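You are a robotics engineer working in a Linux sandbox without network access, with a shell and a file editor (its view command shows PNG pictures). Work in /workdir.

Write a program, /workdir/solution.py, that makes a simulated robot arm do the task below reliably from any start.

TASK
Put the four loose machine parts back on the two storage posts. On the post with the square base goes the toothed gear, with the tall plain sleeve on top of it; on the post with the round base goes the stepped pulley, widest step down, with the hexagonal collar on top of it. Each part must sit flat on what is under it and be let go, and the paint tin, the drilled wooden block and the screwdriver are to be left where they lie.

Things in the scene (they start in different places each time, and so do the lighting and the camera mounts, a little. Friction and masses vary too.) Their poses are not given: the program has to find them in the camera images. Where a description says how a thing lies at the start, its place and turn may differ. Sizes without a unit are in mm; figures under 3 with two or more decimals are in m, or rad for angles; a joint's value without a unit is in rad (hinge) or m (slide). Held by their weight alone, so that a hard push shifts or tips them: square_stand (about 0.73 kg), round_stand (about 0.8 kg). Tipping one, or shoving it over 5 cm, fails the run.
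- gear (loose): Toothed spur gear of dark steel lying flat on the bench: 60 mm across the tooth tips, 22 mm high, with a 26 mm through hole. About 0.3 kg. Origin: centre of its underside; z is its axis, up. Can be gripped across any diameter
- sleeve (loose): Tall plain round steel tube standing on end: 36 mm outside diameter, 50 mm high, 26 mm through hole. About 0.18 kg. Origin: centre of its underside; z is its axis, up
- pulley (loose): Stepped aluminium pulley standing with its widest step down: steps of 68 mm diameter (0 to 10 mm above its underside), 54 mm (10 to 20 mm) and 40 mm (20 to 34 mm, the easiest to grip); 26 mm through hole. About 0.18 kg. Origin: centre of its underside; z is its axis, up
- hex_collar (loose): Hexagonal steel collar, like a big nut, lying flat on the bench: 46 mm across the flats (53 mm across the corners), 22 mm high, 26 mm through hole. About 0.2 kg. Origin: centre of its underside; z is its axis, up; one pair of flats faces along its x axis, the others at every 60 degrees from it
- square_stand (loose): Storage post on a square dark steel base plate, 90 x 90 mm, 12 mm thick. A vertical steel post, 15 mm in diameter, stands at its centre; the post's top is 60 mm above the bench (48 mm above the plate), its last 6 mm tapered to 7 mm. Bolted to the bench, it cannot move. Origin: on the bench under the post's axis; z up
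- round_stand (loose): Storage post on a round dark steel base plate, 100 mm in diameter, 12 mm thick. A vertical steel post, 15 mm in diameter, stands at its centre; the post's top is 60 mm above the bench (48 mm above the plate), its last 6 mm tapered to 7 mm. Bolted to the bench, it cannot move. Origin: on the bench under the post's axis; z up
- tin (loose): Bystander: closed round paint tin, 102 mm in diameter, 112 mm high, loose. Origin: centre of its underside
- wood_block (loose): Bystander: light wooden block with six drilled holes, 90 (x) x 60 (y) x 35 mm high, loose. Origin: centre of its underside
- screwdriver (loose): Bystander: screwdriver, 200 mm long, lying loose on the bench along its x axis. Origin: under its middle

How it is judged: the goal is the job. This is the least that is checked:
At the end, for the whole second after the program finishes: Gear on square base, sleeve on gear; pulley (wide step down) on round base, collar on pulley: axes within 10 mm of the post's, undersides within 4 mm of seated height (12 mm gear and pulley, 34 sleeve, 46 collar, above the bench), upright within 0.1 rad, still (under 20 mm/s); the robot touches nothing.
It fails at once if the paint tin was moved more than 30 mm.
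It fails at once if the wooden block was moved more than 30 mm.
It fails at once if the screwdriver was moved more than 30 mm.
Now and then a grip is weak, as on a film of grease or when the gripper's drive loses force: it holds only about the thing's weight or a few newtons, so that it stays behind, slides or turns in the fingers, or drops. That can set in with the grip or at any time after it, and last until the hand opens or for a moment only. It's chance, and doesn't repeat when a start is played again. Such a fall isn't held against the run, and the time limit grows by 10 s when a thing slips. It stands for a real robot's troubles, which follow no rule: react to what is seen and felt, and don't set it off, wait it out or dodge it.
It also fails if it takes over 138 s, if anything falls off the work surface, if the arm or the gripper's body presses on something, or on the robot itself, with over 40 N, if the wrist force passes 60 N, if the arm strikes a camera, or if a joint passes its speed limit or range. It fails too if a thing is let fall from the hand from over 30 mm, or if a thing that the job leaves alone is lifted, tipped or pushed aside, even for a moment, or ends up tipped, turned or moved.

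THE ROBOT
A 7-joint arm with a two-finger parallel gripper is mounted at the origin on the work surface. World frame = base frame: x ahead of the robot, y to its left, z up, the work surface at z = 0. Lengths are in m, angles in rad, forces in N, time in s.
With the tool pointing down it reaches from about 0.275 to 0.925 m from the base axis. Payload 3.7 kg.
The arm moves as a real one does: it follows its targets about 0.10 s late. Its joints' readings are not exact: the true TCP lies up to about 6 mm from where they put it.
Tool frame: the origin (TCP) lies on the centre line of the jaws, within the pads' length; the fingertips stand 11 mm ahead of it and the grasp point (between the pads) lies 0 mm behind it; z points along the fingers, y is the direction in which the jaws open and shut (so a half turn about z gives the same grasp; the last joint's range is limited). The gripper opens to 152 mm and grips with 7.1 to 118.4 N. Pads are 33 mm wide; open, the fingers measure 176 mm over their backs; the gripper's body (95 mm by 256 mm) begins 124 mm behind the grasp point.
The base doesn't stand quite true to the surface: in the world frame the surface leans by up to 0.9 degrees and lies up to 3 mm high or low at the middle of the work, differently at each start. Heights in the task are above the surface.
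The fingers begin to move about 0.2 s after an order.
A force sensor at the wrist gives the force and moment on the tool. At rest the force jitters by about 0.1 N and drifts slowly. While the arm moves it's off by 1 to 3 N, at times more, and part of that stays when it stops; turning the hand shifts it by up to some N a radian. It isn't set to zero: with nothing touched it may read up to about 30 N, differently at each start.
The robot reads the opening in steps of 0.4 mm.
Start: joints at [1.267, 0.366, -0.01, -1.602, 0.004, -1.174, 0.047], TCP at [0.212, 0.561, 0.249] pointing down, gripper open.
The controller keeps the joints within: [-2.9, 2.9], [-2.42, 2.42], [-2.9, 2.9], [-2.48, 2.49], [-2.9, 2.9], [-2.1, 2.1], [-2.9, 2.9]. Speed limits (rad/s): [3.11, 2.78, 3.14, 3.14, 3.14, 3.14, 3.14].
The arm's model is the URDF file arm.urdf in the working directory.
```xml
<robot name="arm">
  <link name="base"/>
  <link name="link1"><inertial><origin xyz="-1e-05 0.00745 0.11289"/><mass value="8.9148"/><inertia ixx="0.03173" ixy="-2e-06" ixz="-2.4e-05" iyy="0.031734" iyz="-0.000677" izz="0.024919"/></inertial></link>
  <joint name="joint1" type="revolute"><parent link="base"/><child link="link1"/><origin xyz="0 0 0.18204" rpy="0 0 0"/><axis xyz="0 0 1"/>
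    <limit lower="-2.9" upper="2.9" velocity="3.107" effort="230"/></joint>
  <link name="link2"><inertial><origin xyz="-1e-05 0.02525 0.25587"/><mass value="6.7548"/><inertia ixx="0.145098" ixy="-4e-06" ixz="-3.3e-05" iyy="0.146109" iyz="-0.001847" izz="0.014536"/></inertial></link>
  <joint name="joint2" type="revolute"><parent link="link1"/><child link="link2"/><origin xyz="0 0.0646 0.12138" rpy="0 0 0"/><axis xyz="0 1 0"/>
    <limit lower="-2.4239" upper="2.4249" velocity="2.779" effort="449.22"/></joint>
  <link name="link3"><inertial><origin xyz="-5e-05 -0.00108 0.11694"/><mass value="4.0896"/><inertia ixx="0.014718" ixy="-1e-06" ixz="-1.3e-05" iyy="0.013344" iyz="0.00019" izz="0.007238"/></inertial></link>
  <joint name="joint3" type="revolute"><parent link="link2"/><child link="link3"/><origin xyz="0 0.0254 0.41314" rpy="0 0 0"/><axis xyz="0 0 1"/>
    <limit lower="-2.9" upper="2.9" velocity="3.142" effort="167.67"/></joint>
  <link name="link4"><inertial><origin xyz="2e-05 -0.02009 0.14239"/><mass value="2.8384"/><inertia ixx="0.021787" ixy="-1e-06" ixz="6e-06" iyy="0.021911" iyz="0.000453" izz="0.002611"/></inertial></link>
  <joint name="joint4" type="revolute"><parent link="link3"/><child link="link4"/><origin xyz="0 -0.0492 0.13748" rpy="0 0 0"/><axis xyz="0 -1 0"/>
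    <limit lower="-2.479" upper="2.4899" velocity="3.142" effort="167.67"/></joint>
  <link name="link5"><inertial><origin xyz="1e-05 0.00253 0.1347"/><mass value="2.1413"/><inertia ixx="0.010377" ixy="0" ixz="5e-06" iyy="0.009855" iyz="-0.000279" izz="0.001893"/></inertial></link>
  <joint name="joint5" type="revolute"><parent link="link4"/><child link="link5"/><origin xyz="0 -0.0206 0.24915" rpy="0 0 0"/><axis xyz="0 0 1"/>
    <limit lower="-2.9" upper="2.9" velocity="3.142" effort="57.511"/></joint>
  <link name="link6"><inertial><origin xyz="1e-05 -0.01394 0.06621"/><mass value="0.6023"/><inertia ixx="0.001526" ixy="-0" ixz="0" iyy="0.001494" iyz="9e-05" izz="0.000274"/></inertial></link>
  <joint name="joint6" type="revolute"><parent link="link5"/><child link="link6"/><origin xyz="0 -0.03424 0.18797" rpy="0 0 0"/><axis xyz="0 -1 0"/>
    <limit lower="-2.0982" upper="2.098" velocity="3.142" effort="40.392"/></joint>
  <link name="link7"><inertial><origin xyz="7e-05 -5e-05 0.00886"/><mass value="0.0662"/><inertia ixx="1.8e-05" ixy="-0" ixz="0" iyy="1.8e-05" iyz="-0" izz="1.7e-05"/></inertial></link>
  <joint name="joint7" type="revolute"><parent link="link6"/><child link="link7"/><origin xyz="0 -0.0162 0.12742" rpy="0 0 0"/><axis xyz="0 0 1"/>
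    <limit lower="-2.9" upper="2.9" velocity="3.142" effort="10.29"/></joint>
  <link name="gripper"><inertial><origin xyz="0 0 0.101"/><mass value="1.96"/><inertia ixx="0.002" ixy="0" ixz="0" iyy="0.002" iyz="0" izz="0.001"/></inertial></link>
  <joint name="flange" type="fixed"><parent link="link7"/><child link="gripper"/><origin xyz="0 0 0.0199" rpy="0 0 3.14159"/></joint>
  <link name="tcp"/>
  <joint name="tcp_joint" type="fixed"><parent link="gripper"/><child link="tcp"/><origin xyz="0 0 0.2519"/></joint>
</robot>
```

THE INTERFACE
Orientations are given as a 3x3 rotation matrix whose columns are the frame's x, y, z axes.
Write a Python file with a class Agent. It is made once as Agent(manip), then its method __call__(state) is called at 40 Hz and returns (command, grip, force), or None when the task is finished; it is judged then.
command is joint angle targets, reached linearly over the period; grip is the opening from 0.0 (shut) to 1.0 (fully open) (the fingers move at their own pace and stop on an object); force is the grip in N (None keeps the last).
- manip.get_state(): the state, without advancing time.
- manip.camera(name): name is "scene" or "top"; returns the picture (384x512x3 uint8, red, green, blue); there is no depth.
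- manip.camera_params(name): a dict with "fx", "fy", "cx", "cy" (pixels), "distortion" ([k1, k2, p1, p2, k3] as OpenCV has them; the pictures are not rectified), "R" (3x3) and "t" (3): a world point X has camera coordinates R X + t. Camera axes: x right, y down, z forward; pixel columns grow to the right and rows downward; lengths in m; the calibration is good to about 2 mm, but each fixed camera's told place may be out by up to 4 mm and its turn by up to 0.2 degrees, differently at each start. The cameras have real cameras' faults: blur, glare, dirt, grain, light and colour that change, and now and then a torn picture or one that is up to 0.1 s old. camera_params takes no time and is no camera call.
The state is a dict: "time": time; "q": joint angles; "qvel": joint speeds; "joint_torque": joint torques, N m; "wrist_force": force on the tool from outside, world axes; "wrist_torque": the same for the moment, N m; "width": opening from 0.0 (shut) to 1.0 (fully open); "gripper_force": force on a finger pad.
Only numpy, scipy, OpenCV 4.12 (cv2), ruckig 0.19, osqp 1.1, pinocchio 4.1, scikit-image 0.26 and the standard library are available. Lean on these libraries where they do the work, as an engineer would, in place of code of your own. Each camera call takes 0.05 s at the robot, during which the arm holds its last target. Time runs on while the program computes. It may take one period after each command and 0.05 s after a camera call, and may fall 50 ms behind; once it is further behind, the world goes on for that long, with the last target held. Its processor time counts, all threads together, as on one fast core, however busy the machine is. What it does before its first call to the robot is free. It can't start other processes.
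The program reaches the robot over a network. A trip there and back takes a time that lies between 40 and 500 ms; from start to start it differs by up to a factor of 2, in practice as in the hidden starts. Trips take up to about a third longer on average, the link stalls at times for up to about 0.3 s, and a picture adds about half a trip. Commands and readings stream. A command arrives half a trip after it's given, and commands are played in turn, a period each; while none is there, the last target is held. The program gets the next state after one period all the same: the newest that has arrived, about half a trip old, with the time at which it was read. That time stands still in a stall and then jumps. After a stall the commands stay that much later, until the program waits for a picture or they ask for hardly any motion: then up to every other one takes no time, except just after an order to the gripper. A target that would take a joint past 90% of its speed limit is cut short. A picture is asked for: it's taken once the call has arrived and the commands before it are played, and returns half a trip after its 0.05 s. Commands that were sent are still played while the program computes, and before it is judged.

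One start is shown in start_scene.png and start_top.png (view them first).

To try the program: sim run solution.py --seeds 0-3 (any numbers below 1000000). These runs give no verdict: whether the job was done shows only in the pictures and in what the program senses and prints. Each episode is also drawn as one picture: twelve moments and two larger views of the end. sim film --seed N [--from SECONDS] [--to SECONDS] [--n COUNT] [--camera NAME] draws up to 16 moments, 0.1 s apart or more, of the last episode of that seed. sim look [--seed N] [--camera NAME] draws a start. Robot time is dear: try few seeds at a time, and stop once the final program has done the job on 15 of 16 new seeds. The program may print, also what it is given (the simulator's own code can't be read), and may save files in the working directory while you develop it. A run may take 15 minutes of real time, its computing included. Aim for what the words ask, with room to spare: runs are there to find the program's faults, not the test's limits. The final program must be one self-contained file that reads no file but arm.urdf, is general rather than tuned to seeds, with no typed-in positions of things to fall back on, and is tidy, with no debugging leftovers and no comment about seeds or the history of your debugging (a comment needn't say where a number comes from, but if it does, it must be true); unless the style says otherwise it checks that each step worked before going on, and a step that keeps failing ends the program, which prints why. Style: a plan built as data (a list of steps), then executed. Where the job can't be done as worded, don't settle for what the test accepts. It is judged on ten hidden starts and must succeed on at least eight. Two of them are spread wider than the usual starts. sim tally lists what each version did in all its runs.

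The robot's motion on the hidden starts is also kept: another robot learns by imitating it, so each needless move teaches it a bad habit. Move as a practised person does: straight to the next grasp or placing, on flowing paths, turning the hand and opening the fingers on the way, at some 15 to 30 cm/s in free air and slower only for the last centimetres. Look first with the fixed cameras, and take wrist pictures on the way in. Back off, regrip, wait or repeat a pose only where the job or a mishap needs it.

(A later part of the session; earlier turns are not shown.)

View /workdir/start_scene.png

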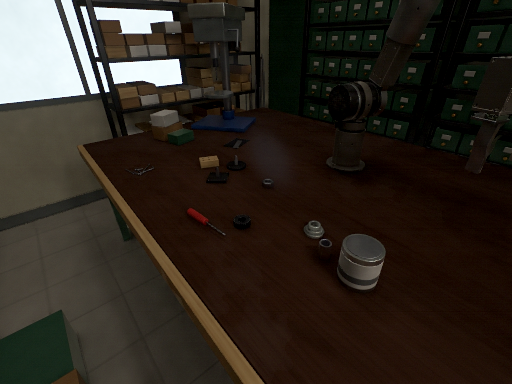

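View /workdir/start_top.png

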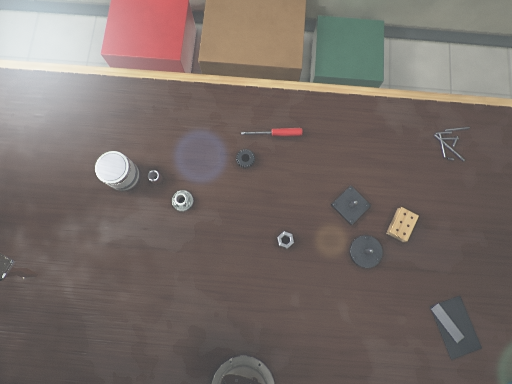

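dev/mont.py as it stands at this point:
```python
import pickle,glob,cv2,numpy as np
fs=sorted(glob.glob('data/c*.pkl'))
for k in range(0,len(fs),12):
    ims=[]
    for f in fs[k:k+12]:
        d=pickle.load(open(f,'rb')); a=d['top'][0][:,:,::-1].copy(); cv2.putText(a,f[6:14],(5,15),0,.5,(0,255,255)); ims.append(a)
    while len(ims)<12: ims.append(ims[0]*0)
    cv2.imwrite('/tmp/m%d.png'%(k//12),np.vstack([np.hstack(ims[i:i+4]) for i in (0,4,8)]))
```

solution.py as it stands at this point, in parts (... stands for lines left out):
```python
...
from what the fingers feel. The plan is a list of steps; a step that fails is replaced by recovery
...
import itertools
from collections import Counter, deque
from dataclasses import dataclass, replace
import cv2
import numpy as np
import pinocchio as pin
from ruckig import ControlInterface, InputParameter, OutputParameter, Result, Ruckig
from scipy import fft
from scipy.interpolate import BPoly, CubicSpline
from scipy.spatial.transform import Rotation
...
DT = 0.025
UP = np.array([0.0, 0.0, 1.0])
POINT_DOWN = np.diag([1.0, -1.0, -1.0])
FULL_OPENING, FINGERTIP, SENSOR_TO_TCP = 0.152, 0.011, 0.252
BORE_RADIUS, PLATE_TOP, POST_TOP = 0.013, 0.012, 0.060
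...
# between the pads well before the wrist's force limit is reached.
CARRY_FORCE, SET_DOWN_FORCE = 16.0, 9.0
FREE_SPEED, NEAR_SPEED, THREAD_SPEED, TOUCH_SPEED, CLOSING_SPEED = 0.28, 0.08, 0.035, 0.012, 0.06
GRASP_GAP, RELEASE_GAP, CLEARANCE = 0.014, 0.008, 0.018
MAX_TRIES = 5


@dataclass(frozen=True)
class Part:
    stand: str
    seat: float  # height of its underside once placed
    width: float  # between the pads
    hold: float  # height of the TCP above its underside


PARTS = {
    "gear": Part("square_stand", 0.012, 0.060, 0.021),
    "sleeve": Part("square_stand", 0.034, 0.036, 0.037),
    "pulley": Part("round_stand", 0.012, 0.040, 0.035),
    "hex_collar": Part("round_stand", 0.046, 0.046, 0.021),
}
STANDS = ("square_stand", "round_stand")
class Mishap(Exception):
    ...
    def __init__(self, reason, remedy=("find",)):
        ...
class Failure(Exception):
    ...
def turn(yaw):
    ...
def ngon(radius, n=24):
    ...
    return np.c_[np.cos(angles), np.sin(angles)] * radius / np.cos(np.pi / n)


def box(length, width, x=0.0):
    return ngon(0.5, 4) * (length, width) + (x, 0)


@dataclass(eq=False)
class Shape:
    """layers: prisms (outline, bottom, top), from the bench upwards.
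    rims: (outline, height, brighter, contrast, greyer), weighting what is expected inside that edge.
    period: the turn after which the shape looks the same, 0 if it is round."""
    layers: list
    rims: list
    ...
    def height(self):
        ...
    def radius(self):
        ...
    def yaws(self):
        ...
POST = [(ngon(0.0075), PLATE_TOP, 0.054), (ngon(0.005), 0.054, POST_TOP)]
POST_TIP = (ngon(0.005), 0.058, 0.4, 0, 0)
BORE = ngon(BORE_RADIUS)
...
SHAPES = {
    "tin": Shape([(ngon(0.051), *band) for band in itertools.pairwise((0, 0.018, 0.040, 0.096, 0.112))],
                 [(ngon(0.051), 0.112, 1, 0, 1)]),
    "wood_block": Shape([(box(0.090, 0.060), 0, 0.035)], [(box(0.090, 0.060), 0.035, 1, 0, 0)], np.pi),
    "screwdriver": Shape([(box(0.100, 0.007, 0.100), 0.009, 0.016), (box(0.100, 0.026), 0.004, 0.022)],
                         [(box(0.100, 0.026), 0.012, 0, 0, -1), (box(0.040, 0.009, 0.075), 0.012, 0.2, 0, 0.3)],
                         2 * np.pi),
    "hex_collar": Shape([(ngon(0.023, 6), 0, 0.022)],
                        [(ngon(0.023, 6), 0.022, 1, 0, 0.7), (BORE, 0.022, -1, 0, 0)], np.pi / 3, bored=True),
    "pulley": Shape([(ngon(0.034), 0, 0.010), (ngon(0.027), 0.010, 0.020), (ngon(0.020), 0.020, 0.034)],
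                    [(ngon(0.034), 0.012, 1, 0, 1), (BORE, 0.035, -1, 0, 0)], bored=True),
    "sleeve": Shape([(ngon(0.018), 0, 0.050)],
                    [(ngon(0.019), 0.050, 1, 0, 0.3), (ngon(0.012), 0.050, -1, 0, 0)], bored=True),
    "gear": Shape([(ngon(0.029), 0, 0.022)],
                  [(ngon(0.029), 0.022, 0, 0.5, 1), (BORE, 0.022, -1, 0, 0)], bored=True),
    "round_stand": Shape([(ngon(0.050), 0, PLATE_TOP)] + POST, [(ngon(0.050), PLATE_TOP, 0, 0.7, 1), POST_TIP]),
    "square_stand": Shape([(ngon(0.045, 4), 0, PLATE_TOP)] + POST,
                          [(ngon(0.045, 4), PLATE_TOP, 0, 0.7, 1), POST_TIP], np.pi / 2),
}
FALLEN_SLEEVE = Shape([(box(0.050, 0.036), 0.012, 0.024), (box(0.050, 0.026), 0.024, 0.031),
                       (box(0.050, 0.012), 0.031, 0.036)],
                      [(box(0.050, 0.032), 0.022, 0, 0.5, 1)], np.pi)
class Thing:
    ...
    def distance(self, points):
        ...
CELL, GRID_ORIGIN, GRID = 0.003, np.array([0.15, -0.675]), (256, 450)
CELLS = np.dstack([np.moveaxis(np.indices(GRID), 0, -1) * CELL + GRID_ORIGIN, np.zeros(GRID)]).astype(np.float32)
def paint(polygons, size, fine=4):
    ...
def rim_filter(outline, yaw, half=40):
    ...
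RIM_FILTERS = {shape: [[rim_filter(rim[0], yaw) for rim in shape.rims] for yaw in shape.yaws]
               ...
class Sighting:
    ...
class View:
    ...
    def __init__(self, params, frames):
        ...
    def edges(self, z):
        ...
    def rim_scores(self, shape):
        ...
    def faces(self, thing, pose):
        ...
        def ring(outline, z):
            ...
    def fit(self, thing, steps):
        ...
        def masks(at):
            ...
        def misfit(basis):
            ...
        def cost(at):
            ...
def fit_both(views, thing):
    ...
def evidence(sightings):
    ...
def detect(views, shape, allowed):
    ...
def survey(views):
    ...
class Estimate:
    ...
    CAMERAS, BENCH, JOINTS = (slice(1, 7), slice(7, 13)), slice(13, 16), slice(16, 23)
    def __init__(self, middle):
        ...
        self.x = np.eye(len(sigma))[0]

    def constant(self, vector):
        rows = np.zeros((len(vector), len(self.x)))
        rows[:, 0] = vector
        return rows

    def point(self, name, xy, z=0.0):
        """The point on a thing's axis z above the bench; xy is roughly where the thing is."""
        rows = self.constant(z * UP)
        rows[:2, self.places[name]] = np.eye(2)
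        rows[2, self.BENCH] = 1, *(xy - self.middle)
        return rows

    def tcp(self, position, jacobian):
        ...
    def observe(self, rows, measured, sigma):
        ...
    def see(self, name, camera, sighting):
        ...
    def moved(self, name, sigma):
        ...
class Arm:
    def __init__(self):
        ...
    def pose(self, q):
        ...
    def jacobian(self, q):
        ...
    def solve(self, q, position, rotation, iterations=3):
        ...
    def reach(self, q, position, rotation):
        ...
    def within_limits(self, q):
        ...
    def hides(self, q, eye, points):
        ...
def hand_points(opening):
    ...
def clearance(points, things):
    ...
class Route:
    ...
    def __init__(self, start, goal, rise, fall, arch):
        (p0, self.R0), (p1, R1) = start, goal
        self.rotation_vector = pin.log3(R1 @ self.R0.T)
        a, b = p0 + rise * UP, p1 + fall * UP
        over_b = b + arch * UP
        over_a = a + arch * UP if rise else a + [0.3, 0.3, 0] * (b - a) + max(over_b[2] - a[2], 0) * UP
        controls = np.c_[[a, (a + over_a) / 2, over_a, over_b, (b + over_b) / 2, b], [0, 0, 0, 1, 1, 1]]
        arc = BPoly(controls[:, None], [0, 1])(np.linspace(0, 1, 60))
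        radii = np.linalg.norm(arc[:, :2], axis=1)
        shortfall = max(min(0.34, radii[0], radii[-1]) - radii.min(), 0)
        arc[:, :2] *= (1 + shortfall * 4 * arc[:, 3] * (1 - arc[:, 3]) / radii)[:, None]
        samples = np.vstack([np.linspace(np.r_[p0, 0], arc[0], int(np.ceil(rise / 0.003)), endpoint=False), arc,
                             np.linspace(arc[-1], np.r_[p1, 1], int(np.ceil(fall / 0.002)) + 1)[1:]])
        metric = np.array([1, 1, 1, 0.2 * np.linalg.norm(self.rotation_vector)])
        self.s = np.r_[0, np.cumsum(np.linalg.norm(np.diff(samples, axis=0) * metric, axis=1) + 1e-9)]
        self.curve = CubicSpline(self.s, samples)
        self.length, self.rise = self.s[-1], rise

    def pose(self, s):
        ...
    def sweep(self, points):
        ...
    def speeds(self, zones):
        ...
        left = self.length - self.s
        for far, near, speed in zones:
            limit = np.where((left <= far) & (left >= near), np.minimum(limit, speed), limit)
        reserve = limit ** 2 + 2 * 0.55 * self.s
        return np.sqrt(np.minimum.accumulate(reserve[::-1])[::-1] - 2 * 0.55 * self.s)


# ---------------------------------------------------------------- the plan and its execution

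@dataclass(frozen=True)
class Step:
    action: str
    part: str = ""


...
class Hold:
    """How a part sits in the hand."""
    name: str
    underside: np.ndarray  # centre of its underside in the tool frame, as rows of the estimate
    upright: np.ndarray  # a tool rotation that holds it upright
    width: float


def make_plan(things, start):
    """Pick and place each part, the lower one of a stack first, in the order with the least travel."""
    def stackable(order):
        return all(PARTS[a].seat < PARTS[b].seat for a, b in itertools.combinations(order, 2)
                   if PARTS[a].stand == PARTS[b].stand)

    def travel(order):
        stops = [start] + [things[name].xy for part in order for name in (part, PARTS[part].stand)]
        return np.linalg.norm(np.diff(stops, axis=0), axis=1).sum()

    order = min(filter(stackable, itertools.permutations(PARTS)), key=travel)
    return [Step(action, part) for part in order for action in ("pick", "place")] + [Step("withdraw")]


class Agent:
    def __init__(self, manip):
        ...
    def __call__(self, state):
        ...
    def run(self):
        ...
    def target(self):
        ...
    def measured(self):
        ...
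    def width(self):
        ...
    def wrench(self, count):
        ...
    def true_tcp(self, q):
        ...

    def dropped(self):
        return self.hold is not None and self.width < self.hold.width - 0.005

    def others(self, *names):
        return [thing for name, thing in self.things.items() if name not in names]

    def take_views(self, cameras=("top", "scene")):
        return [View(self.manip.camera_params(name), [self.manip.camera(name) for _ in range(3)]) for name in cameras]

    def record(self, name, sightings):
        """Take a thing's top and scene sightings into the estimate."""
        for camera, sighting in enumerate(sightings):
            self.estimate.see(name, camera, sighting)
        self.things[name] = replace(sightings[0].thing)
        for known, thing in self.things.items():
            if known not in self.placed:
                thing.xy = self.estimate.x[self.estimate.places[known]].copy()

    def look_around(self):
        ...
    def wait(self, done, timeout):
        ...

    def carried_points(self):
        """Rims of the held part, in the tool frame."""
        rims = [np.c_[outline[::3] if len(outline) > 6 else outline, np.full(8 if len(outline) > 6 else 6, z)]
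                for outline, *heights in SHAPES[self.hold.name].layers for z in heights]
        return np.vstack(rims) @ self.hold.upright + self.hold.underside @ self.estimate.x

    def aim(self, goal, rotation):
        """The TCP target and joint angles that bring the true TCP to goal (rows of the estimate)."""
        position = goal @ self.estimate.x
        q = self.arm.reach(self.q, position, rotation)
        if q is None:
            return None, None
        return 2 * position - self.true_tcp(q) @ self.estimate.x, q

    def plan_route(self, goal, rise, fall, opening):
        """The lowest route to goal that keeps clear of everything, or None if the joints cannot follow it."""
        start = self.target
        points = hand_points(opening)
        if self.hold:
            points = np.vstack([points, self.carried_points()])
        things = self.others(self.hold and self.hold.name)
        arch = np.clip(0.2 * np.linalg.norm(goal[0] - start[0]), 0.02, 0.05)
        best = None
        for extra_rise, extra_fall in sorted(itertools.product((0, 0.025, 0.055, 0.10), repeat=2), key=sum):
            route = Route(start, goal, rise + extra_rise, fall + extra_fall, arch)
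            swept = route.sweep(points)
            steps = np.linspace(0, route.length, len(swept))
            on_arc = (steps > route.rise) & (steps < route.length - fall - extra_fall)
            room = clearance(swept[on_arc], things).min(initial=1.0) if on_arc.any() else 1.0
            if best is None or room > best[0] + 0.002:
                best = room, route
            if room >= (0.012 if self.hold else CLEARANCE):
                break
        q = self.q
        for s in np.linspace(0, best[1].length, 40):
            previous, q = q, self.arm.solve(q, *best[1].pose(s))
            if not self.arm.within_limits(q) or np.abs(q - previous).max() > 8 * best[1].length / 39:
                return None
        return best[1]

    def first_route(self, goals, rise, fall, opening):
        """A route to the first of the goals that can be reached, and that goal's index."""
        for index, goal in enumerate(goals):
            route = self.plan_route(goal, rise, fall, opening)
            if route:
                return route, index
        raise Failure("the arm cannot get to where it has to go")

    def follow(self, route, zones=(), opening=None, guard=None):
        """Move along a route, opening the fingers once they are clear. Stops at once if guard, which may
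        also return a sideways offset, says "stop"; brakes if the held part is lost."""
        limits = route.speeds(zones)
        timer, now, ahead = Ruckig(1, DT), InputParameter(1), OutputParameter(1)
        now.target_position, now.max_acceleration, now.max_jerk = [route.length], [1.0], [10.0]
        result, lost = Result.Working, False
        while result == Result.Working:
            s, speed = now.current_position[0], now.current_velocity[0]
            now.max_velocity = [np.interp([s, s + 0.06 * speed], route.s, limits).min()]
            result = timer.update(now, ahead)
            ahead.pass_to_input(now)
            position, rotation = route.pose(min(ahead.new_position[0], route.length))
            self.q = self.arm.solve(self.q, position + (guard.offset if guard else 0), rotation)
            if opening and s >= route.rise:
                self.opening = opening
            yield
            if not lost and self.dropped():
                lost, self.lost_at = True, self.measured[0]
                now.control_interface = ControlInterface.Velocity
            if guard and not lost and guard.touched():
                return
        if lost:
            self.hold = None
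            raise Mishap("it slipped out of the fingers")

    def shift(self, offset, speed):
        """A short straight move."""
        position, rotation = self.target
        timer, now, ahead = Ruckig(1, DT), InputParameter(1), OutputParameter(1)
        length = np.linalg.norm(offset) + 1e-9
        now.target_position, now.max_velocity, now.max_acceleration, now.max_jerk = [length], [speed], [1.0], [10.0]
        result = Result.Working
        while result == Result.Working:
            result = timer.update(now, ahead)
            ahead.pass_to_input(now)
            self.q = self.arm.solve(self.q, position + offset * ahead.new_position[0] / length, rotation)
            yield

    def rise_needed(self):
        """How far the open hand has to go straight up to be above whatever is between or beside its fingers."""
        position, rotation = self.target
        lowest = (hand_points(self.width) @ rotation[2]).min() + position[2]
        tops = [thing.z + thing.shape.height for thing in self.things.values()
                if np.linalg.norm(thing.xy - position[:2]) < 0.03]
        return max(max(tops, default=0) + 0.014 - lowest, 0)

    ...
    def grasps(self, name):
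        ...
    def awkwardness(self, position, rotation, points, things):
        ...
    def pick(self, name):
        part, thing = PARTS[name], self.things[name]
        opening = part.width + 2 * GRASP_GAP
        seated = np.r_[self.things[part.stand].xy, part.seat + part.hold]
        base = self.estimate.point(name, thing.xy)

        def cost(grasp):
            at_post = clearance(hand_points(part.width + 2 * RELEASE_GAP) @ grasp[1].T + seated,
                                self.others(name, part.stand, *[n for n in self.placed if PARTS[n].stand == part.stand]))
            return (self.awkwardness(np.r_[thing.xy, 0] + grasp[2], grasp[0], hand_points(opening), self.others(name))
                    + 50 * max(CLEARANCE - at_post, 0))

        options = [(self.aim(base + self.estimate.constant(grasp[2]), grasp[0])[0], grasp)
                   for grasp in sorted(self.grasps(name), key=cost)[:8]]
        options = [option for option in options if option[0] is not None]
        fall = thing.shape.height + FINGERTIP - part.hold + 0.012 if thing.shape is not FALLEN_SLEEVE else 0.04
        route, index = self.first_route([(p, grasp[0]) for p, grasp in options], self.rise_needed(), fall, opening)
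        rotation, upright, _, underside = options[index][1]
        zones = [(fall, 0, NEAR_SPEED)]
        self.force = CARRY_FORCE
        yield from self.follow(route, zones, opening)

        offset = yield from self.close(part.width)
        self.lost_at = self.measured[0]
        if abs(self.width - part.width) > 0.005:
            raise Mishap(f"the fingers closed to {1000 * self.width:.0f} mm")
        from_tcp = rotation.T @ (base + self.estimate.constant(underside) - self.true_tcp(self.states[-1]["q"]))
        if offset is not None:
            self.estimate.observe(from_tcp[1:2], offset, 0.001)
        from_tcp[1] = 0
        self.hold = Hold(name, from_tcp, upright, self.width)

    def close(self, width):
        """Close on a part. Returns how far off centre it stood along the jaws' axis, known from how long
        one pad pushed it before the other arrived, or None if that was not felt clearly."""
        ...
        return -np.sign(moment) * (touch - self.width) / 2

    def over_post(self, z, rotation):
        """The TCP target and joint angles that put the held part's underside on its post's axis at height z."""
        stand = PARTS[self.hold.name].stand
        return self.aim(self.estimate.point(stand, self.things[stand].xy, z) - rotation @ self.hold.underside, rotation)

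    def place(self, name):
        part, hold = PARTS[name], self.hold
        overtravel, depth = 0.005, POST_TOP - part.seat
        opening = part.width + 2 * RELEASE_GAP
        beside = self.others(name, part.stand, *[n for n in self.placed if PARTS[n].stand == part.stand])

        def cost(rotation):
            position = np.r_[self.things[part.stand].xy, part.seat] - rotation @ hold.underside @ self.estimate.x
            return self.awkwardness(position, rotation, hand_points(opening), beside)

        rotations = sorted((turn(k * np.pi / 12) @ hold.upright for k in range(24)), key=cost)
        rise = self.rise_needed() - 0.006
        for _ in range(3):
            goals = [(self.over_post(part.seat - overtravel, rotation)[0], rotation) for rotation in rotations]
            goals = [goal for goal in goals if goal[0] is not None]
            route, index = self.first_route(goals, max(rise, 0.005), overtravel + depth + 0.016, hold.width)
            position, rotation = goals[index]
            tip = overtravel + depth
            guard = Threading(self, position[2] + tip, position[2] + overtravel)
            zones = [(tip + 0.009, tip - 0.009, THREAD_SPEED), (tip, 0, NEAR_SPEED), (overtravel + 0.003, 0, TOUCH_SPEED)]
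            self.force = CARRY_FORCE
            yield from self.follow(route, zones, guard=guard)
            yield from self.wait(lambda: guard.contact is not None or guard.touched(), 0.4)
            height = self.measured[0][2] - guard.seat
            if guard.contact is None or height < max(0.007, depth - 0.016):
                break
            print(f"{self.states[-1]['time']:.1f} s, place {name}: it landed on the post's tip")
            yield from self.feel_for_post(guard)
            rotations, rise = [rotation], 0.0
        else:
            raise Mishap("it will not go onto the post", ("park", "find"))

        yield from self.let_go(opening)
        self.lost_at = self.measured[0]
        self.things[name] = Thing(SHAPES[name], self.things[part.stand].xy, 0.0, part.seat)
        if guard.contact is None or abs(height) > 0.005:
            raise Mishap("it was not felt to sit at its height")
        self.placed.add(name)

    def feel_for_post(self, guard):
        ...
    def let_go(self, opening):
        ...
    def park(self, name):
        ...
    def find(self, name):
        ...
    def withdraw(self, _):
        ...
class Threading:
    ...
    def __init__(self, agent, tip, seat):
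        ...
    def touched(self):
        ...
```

```bash
cd /workdir; python3 - <<'E'
s=open('solution.py').read()
def rep(a,b,cnt=1):
    global s
    assert s.count(a)>=1,a
    s=s.replace(a,b)
def between(a,b,new):
    global s
    i=s.index(a); j=s.index(b,i) if b else len(s)
    s=s[:i]+new+s[j:]

between("    def follow(self","    def rise_needed",'''    def follow(self, route, zones=(), opening=None, guard=None):
        """Move along a route, setting the opening once the fingers are clear. Ends at once if the guard
        feels contact, and brakes if the held part is lost."""
        limits, pace = route.speeds(zones), Pace(route.length)
        lost = False
        while not pace.done:
            s = pace.advance(np.interp([pace.s, pace.s + 0.06 * pace.speed], route.s, limits).min())
            position, rotation = route.pose(s)
            self.q = self.arm.solve(self.q, position + (guard.sidestep if guard else 0), rotation)
            if opening and s >= route.rise:
                self.opening = opening
            yield
            if self.dropped() and not lost:
                lost, self.lost_at = True, self.measured[0]
                pace.brake()
            if guard and not lost and guard.feel():
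                return
        if lost:
            self.hold = None
            raise Mishap("it slipped out of the fingers")

    def lift(self, height, speed):
        position, rotation = self.target
        pace = Pace(height)
        while not pace.done:
            self.q = self.arm.solve(self.q, position + pace.advance(speed) * UP, rotation)
            yield

    def settle(self):
        yield from self.wait(lambda: np.linalg.norm(self.measured[0] - self.target[0]) < 0.003, 1.0)

''')
rep('''# ---------------------------------------------------------------- the plan and its execution
''','''class Pace:
    """Jerk-limited progress over a distance, under a speed limit that may change."""

    def __init__(self, length):
        self.ruckig, self.now, self.next = Ruckig(1, DT), InputParameter(1), OutputParameter(1)
        self.now.target_position, self.now.max_acceleration, self.now.max_jerk = [length], [1.0], [10.0]
        self.length, self.s, self.speed, self.done = length, 0.0, 0.0, False

    def advance(self, limit):
        self.now.max_velocity = [limit]
        self.done = self.ruckig.update(self.now, self.next) != Result.Working
        self.next.pass_to_input(self.now)
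        self.s, self.speed = min(self.next.new_position[0], self.length), self.next.new_velocity[0]
        return self.s

    def brake(self):
        self.now.control_interface = ControlInterface.Velocity


# ---------------------------------------------------------------- the plan and its execution
''')
rep('''def make_plan(''','''class Descent:
    """Watches the wrist while a held part comes down onto the TCP position landing. It feels for contact
    from below; lower than the height post_tip it also gives way when the post pushes sideways."""

    def __init__(self, agent, landing, post_tip=None):
        self.agent, self.landing, self.post_tip = agent, landing, post_tip
        self.rest = self.contact = None
        self.sidestep, self.direction = np.zeros(3), np.zeros(3)
        self.steps, self.ticks_since_step = 0, np.inf

    def feel(self):
        agent = self.agent
        position = agent.measured[0]
        if self.contact is not None or np.linalg.norm((position - self.landing - self.sidestep)[:2]) > 0.006:
            return self.contact is not None
        if self.rest is None or (self.post_tip and position[2] > self.post_tip + 0.003):
            self.rest = agent.wrench(7)
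        load = agent.wrench(1) - self.rest
        if load[2] > 3.5:
            self.contact = load
            return True
        if self.post_tip and position[2] < self.post_tip:
            self.give_way((agent.wrench(3) - self.rest)[:2])
            if position[2] < self.post_tip - 0.002:
                agent.force = SET_DOWN_FORCE
        return False

    def give_way(self, push):
        """Step 3 mm with a sideways push, then allow for the arm's lag before judging again."""
        self.ticks_since_step += 1
        if np.linalg.norm(push) > 1.3 and self.ticks_since_step > 16 and self.steps < 2:
            self.direction = np.r_[push, 0] / np.linalg.norm(push)
            self.steps, self.ticks_since_step = self.steps + 1, 0
        if self.ticks_since_step < 6:
            self.sidestep += 0.0005 * self.direction


def make_plan(''')
rep("arch = np.clip(0.2 * np.linalg.norm(goal[0] - start[0]), 0.02, 0.05)","arch = np.clip(0.25 * np.linalg.norm((goal[0] - start[0])[:2]), 0.004, 0.05)")
rep('''        offset = yield from self.close(part.width)
''','''        offset = yield from self.close(part.width)
        if name == "pulley" and abs(self.width - 0.054) < 0.004:
            tips = self.true_tcp(self.states[-1]["q"]) - base
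            self.estimate.observe(tips[2:], thing.z + 0.0185 + FINGERTIP, 0.001)
            yield from self.let_go(opening)
            yield from self.lift(0.006, NEAR_SPEED)
            offset = yield from self.close(part.width)
''')
between("    def place(self",None,'''    def place(self, name):
        part, hold = PARTS[name], self.hold
        overtravel, depth = 0.005, POST_TOP - part.seat
        tip = overtravel + depth
        zones = [(tip + 0.009, tip - 0.009, THREAD_SPEED), (tip, 0, NEAR_SPEED), (overtravel + 0.003, 0, TOUCH_SPEED)]
        opening = part.width + 2 * RELEASE_GAP

        def cost(rotation):
            position = np.r_[self.things[part.stand].xy, part.seat] - rotation @ hold.underside @ self.estimate.x
            return self.awkwardness(position, rotation, hand_points(opening), self.beside_post(name))

        rotations = sorted((turn(k * np.pi / 12) @ hold.upright for k in range(24)), key=cost)
        rise = self.rise_needed() - 0.006
        for _ in range(3):
            goals = ((self.over_post(part.seat - overtravel, rotation), rotation) for rotation in rotations)
            route = self.first_route(goals, rise, tip + 0.016, hold.width)
            end, rotation = route.pose(route.length)
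            descent = Descent(self, end, end[2] + tip)
            self.force = CARRY_FORCE
            yield from self.follow(route, zones, guard=descent)
            felt = yield from self.wait(descent.feel, 0.4)
            height = self.measured[0][2] - end[2] - overtravel
            if not felt or height < max(0.007, depth - 0.016):
                break
            print(f"{self.states[-1]['time']:.1f} s, place {name}: it landed on the post's tip")
            yield from self.feel_for_post(descent)
            rotations, rise = [rotation], max(end[2] + tip + 0.016 - self.target[0][2], 0.005)
        else:
            raise Mishap("it will not go onto the post", ("park", "find"))

        slipped = self.dropped()
        yield from self.let_go(opening)
        self.lost_at = self.measured[0]
        self.things[name] = Thing(SHAPES[name], self.things[part.stand].xy, 0.0, part.seat)
        if slipped or not felt or abs(height) > 0.005:
            raise Mishap("it was not felt to sit at its height")
        self.placed.add(name)

    def feel_for_post(self, descent):
        """The held part has landed on its post's tip: the moment tells on which side of the bore."""
        yield from self.wait(lambda: False, 0.1)
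        load = max(self.wrench(3) - descent.rest, descent.contact, key=lambda wrench: wrench[2])
        rotation = self.measured[1]
        underside = rotation @ self.hold.underside
        bore = underside @ self.estimate.x + SENSOR_TO_TCP * rotation[:, 2]
        side = (bore[2] * load[:2] + [-load[4], load[3]]) / load[2] - bore[:2]
        offset = side * np.clip(np.linalg.norm(side) - 0.004, 0.006, 0.016) / np.linalg.norm(side)
        stand = PARTS[self.hold.name].stand
        self.estimate.moved(stand, 0.006)
        post = self.estimate.point(stand, self.things[stand].xy)
        self.estimate.observe((post - self.true_tcp(self.states[-1]["q"]) - underside)[:2], offset, 0.002)

    def let_go(self, opening):
        """Stop pressing and open the fingers."""
        position, rotation = self.target
        self.q = self.arm.solve(self.q, np.r_[position[:2], max(position[2], self.measured[0][2])], rotation)
        width, self.hold, self.opening = self.width, None, opening
        if not (yield from self.wait(lambda: self.width > min(width + 0.002, opening - 0.002), 2.0)):
            raise Failure("the fingers do not open")

    def park(self, name):
        """Set the held part down on free bench nearby, where it can be seen and gripped afresh."""
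        position, rotation = self.target
        spots = CELLS[::6, ::6].reshape(-1, 3).astype(float)
        spots = spots[(np.abs(np.linalg.norm(spots, axis=1) - 0.55) < 0.2)
                      & (clearance(spots[:, None], self.others(name)) > 0.085)]
        spot = min(spots, key=lambda xy: np.linalg.norm(xy - position))[:2]
        goal = self.estimate.constant(np.r_[spot, -0.006]) + UP[:, None] * self.estimate.point(name, spot)
        end = self.aim(goal - rotation @ self.hold.underside, rotation)
        route = self.first_route([(end, rotation)], 0.015, 0.04, self.hold.width)
        self.force = SET_DOWN_FORCE
        yield from self.follow(route, [(0.032, 0, 0.025), (0.010, 0, TOUCH_SPEED)], guard=Descent(self, end))
        yield from self.let_go(PARTS[name].width + 2 * GRASP_GAP)
        self.lost_at, self.things[name] = self.measured[0], Thing(SHAPES[name], spot, 0.0)

    def find(self, name):
        """Find a part after a mishap: by a glance if it has just stayed behind, else with the arm out of the way."""
        yield from self.let_go(max(self.opening, self.width + 0.010))
        thing, position = self.things[name], self.target[0]
        stayed = thing.z == 0 and thing.shape is SHAPES[name] and np.linalg.norm(self.lost_at[:2] - thing.xy) < 0.03
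        if stayed and position[2] > thing.shape.height + FINGERTIP + 0.015:
            yield from self.settle()
            glance = self.take_views(["scene"])[0].fit(thing, (0.005, 0.004, 0.002))
            if glance.gain > 2.4:
                self.estimate.moved(name, 0.01)
                self.estimate.see(name, 1, glance)
                thing.xy = self.estimate.place(name)
                return
        searched = np.zeros(GRID, bool)
        for _ in range(2):
            yield from self.stand_aside(searched)
            views = self.take_views()
            visible = ~self.arm.hides(self.q, views[0].eye, CELLS)
            if self.recognise(name, views, visible):
                return
            searched |= visible
        raise Failure(f"the {name} is not to be seen anywhere it could be gripped")

    def stand_aside(self, searched):
        """Take the shortest move after which the cameras see the unsearched bench around the mishap."""
        cells = CELLS[::12, ::12][~searched[::12, ::12]]
        distance = np.linalg.norm(cells[:, :2] - self.lost_at[:2], axis=1)
        weights = np.exp(-(distance / 0.1) ** 2) + 0.05 * np.exp(-(distance / 0.3) ** 2)
        eyes = [-np.transpose(p["R"]) @ p["t"] for p in map(self.manip.camera_params, ("top", "scene"))]
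        position, rotation = self.target
        level = turn(np.arctan2(rotation[0, 1], -rotation[1, 1])) @ POINT_DOWN
        options = []
        for azimuth, radius in itertools.product(np.linspace(-1.3, 1.3, 14), (0.40, 0.55)):
            heading = turn(azimuth - np.arctan2(position[1], position[0]))
            goal = turn(azimuth) @ [radius, 0, 0.18], heading @ level
            q = self.arm.reach(self.q, *goal)
            if q is not None:
                hidden = self.arm.hides(q, eyes[0], cells) + 0.5 * self.arm.hides(q, eyes[1], cells)
                options.append((10 * np.average(hidden, weights=weights) + np.linalg.norm(goal[0] - position), goal))
        goals = [goal for _, goal in sorted(options, key=lambda option: option[0])]
        rise = max(self.rise_needed(), 0.08 - position[2], 0.005)
        yield from self.follow(self.first_route(goals, rise, 0.0, self.opening))
        yield from self.settle()

    def recognise(self, name, views, visible):
        """Look for a part loose on the bench or a plate, or else seated on its post. True if it is found."""
        part, stand = PARTS[name], self.things[PARTS[name].stand]
        allowed = visible & (np.linalg.norm(CELLS[..., :2] - stand.xy, axis=-1) > 0.022)
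        for thing in self.others(name, *STANDS):
            allowed &= thing.distance(CELLS) > 0.010
        shapes = [SHAPES[name]] + [FALLEN_SLEEVE] * (name == "sleeve")
        loose = max((detect(views, shape, allowed) for shape in shapes), key=evidence)
        off_plate = clearance(np.r_[loose[0].thing.xy, 0][None], [self.things[n] for n in STANDS])
        if off_plate < loose[0].thing.shape.radius - 0.004:
            loose = fit_both(views, replace(loose[0].thing, z=PLATE_TOP if off_plate < 0 else PLATE_TOP / 2))

        under = [n for n in self.placed if PARTS[n].stand == part.stand]
        bare, loaded = (fit_both(views, replace(stand, shape=stacked(stand.shape, names)))
                        for names in (under, under + [name]))
        print("recognise", name, [round(s.gain, 2) for s in (*loose, *bare, *loaded)], loose[0].thing.xy, loose[0].thing.shape is FALLEN_SLEEVE)
        best = max(bare, loaded, key=evidence)
        if best[0].gain > 2.5:
            self.estimate.moved(part.stand, 0.004)
            self.record(part.stand, [replace(s, thing=replace(s.thing, shape=stand.shape)) for s in best])
        if loose[0].gain > 1.8 and evidence(loose) > 2.8:
            self.estimate.moved(name, 1.0)
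            self.record(name, loose)
            return True
        if evidence(loaded) > max(evidence(bare) + 0.15, 2.5):
            self.things[name] = Thing(SHAPES[name], self.things[part.stand].xy, 0.0, part.seat)
            self.placed.add(name)
            return True
        return False

    def withdraw(self, _):
        if self.rise_needed() > 0:
            yield from self.lift(self.rise_needed() + 0.03, 0.2)
        yield from self.settle()
''')
between("    def first_route","    def follow",'''    def first_route(self, goals, rise, fall, opening):
        """A route to the first of the goals that can be reached."""
        for goal in goals:
            route = goal[0] is not None and self.plan_route(goal, rise, fall, opening)
            if route:
                return route
        raise Failure("the arm cannot get to where it has to go")

''')
between("    def aim(self","    def plan_route",'''    def aim(self, goal, rotation):
        """The target that brings the true TCP to goal (rows of the estimate), or None if out of reach."""
        position = goal @ self.estimate.x
        q = self.arm.reach(self.q, position, rotation)
        return None if q is None else 2 * position - self.true_tcp(q) @ self.estimate.x

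''')
rep('"""The TCP target and joint angles that put the held','"""The TCP target that puts the held')
between("            at_post = clearance","        zones = [(fall",'''            at_post = clearance(hand_points(part.width + 2 * RELEASE_GAP) @ grasp[1].T + seated, self.beside_post(name))
            return (self.awkwardness(np.r_[thing.xy, 0] + grasp[2], grasp[0], hand_points(opening), self.others(name))
                    + 50 * max(CLEARANCE - at_post, 0))

        grasps = sorted(self.grasps(name), key=cost)
        goals = ((self.aim(base + self.estimate.constant(grasp[2]), grasp[0]), grasp[0]) for grasp in grasps)
        fall = thing.shape.height + FINGERTIP - part.hold + 0.012 if thing.shape is not FALLEN_SLEEVE else 0.04
        route = self.first_route(goals, self.rise_needed(), fall, opening)
        rotation, upright, _, underside = next(grasp for grasp in grasps if grasp[0] is route.goal[1])
''')
rep("        self.length, self.rise = self.s[-1], rise","        self.goal, self.length, self.rise = goal, self.s[-1], rise")
rep("end, rotation = route.pose(route.length)","end, rotation = route.goal")
rep('''    def take_views(''','''    def beside_post(self, name):
        """Everything but a part, its stand and what is on that stand."""
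        stand = PARTS[name].stand
        return self.others(name, stand, *[n for n in self.placed if PARTS[n].stand == stand])

    def take_views(''')
rep("self.estimate.x[self.estimate.places[known]].copy()","self.estimate.place(known)")
rep('''    def point(self, name''','''    def place(self, name):
        return self.x[self.places[name]].copy()

    def point(self, name''')
rep('''@dataclass
class Thing:''','''def stacked(stand, names):
    """The shape of a stand with the named parts seated on it."""
    layers = stand.layers[:1] + [(outline, PARTS[name].seat + bottom, PARTS[name].seat + top)
                                 for name in names for outline, bottom, top in SHAPES[name].layers]
    top = layers[-1][2]
    bore = [(BORE, top, top)] if names else []
    return replace(stand, layers=layers + bore + [(o, max(low, top), high) for o, low, high in POST if high > top])


@dataclass
class Thing:''')
open('solution.py','w').write(s)
E
cat > dev/t2.py <<'E'
import sys; sys.path.insert(0,'.')
from solution import *
import pickle,glob,time
np.set_printoptions(precision=1,suppress=True,linewidth=200)
R=[]
for f in sorted(glob.glob('data/c*.pkl')):
    d=pickle.load(open(f,'rb')); t0=time.process_time()
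    V=[View(d['p_'+c],d[c]) for c in('top','scene')]
    found=survey(V); t=time.process_time()-t0
    a=Agent(None); a.take_views=lambda:V
    import solution; solution.survey=lambda v:found
    a.look_around(); e=a.estimate
    res=[]
    for n in SHAPES:
        r=[]
        for c in (0,1):
            o=e.observe; e.observe=lambda rows,m,s:r.extend((m-rows@e.x)*1e3); e.see(n,c,found[n][c]); e.observe=o
        res.append(r)
    R.append(res)
    print(f[6:14],'%.1f'%t,'bench',e.x[e.BENCH]*1e3,np.sqrt(np.diag(e.P))[e.BENCH]*1e3,' '.join('%.1f/%.1f'%(found[n][0].gain,found[n][1].gain) for n in SHAPES),'scr',a.things['screwdriver'].xy*1e3,round(np.degrees(a.things['screwdriver'].yaw)))
R=np.array(R)
for k,n in enumerate(SHAPES): print(n,R[:,k].mean(0),R[:,k].std(0),np.abs(R[:,k]).max(0))
E
export OMP_NUM_THREADS=1 OPENBLAS_NUM_THREADS=1; python3 dev/t2.py
```

```text
00470969 2.9 bench [-0.2  8.9  2.9] [1.7 3.2 2.5] 3.7/2.0 2.5/2.6 5.9/3.5 4.6/4.5 4.3/3.1 4.3/3.9 4.0/4.5 3.6/1.5 4.3/4.2 scr [820.1 -12.4] 84
00501886 1.8 bench [-0.3  7.8 -8.5] [1.7 4.  2.5] 4.0/2.0 2.6/3.5 4.5/3.3 4.5/4.5 4.2/3.6 3.8/3.7 4.3/4.8 4.3/5.0 3.7/3.3 scr [ 806.1 -124.6] 78
00529532 1.6 bench [0.7 4.  6. ] [1.7 3.2 2.4] 4.0/1.9 2.6/3.5 5.2/3.5 4.2/5.4 4.5/4.7 3.8/1.4 3.9/4.5 4.1/4.9 4.4/2.5 scr [783.7 -78.6] 110
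00789609 2.2 bench [ 0.3  4.  -6.4] [1.7 3.8 2.6] 4.2/2.3 2.7/3.5 4.3/3.9 2.9/5.0 4.4/4.2 3.7/2.9 4.1/4.1 4.6/4.1 4.4/5.0 scr [767.8 -55.7] 88
00996701 1.8 bench [ 2.1 -2.9  4.7] [1.7 5.7 3.2] 3.2/1.3 3.1/2.9 6.1/2.3 4.4/1.9 4.0/2.1 4.7/1.5 3.1/1.4 3.5/2.7 4.5/2.7 scr [ 807.2 -105.5] 92
01041458 1.6 bench [-1.3  9.1  1.5] [1.7 2.9 2.4] 3.7/1.5 2.8/3.5 5.8/3.5 4.6/3.8 4.6/4.1 3.6/3.7 4.2/4.7 4.3/4.9 4.6/2.7 scr [817.2 -12.6] 91
01185513 1.5 bench [  0.2   6.  -10.2] [1.7 3.  2.2] 3.8/2.3 2.6/2.8 5.6/3.4 4.1/4.1 3.9/3.7 3.5/2.9 3.9/4.8 4.2/5.0 4.4/4.9 scr [780.6 -31. ] 92
01221780 1.6 bench [-1.2  0.5  9.2] [1.7 3.6 2.4] 4.3/3.0 2.5/2.0 4.2/3.3 4.9/3.5 4.4/3.2 4.2/3.7 3.8/4.3 4.5/4.5 4.6/3.3 scr [ 763.3 -113.9] 69
01241264 1.7 bench [ -0.2 -10.7   0.4] [1.7 3.8 2.5] 2.6/2.3 2.4/1.5 4.3/3.1 4.2/3.3 3.6/3.1 3.0/2.7 2.5/3.6 3.1/3.8 2.9/4.0 scr [774.1 -38.5] 83
01328321 1.4 bench [ 0.6 -3.4  3.6] [1.7 3.7 2.8] 3.7/2.1 2.3/3.8 4.0/3.9 3.9/6.2 3.6/4.3 2.2/1.4 2.8/2.9 3.4/5.0 3.0/4.4 scr [841.6 -67.2] 103
01337902 1.6 bench [-0.8  2.9 -1.3] [1.7 3.5 2.6] 3.1/1.9 2.7/2.4 5.8/2.5 4.9/2.7 4.0/2.5 4.1/2.7 3.4/3.1 3.7/2.9 3.5/3.1 scr [755.9 -54.2] 69
01466860 1.6 bench [-0.5  1.9 10.3] [1.7 3.4 2.6] 4.1/2.1 2.4/2.2 3.8/4.1 4.6/4.7 4.4/3.9 3.6/4.2 3.8/4.6 4.4/1.9 4.1/4.7 scr [833.2 -72.6] 99
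01812165 1.8 bench [-0.9  1.4 -6.4] [1.7 4.  2.3] 0.4/1.5 2.3/3.3 4.8/4.2 4.1/3.5 4.7/3.5 3.1/3.0 3.4/3.2 2.2/4.6 3.6/4.9 scr [768.  -15.4] 110
01904545 1.5 bench [-1.  -6.3 -2.4] [1.7 2.9 2.3] 2.6/1.4 2.5/2.2 4.9/3.6 5.0/4.1 3.0/3.6 4.2/2.1 4.3/4.0 4.8/4.2 4.4/4.9 scr [766.6 -45.9] 69
02218787 1.5 bench [-0.6 -7.   5.5] [1.7 4.1 2.5] 3.8/2.7 2.8/3.0 5.5/3.6 5.0/4.0 5.0/3.8 3.2/2.1 3.7/2.8 4.6/4.3 4.3/4.7 scr [ 749.4 -144.7] 82
02404397 1.5 bench [-0.9 -1.8 -3.9] [1.7 3.  2.2] 3.6/2.3 2.5/3.8 5.6/3.7 5.2/4.4 4.6/4.3 4.3/3.9 4.1/5.2 5.5/5.4 4.7/5.3 scr [787.8 -90. ] 84
02897058 1.4 bench [-0.2 -7.1 -0.4] [1.7 4.1 2.8] 2.3/1.8 1.8/2.9 3.3/3.4 3.2/4.6 3.7/2.8 3.5/1.1 2.8/4.8 3.0/3.4 2.6/2.3 scr [770.4 -97. ] 87
03194458 1.6 bench [ -1.1 -10.6   0.5] [1.7 3.5 2.4] 3.1/2.4 3.1/2.7 4.0/2.5 5.0/3.8 3.9/3.5 3.9/2.9 4.0/4.6 3.8/4.8 4.1/4.6 scr [818.6 -95.2] 100
03841446 1.6 bench [ 0.4 -6.4 -0. ] [1.7 3.7 2.6] 3.4/2.2 2.8/3.9 5.9/2.9 4.3/5.3 4.4/4.0 3.7/1.6 3.7/4.5 4.9/5.2 5.1/5.5 scr [781.4 -65. ] 79
04292407 1.9 bench [ 0.2 -0.1  6.7] [1.7 4.4 2.4] 3.9/2.5 2.7/3.2 5.6/3.6 4.6/3.8 4.8/2.3 3.8/1.6 4.2/4.0 4.9/4.5 5.1/3.9 scr [ 756.3 -175. ] 88
04514409 2.5 bench [-1.3 -3.4 -7. ] [1.7 2.8 2.3] 3.9/1.9 2.2/2.8 3.7/2.6 4.4/3.7 4.2/3.4 3.9/3.0 3.3/3.6 3.7/4.2 2.9/3.5 scr [821.4 -53.7] 110
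05972540 2.3 bench [-0.7  2.3  7.6] [1.7 3.9 2.5] 3.7/2.4 2.3/2.1 4.1/3.6 3.7/4.5 3.6/3.0 2.2/2.8 3.1/4.7 3.2/4.0 3.2/4.9 scr [ 804.  -102.8] 88
06131387 2.7 bench [-0.1 -1.4  9.9] [1.7 4.8 2.9] 2.9/2.1 2.3/3.0 6.4/2.7 4.6/2.1 4.1/3.4 4.2/0.9 3.1/1.6 3.6/1.9 4.4/2.8 scr [812.9  13.5] 88
09891682 1.8 bench [ 1.3 -3.3 -2. ] [1.7 2.9 2.4] 3.9/1.9 2.7/1.8 3.9/2.4 4.5/3.8 4.5/2.1 4.4/2.1 4.2/3.8 4.8/3.2 4.2/3.1 scr [ 796.9 -145.9] 79
tin [-0.4  0.4 -0.3  0.2] [1.9 1.9 3.8 1.6] [ 9.4  9.3 11.8  3.9]
wood_block [ 0.5  0.3 -1.7 -0.9] [0.7 0.6 1.3 1.9] [3.3 1.3 4.9 5.4]
screwdriver [-0.2 -0.2  0.9  0.7] [0.5 0.6 2.8 3.6] [0.9 1.2 5.5 7.7]
hex_collar [0.  0.  0.  0.1] [0.1 0.1 0.4 0.7] [0.2 0.2 1.3 2.7]
pulley [-0.1 -0.   0.4  0.2] [0.1 0.1 0.8 0.7] [0.2 0.2 3.4 2.5]
sleeve [ 0.   0.  -0.1 -0.1] [0.1 0.1 0.9 0.8] [0.3 0.4 2.3 1.9]
gear [ 0.   0.1 -0.1 -0.3] [0.2 0.1 1.2 0.6] [0.4 0.4 4.7 2. ]
round_stand [-0.  -0.   0.1  0.2] [0.1 0.2 0.6 0.7] [0.4 0.6 1.3 1.9]
square_stand [ 0.  -0.  -0.1  0.1] [0.1 0.1 0.6 0.6] [0.3 0.3 1.3 1.1]
```

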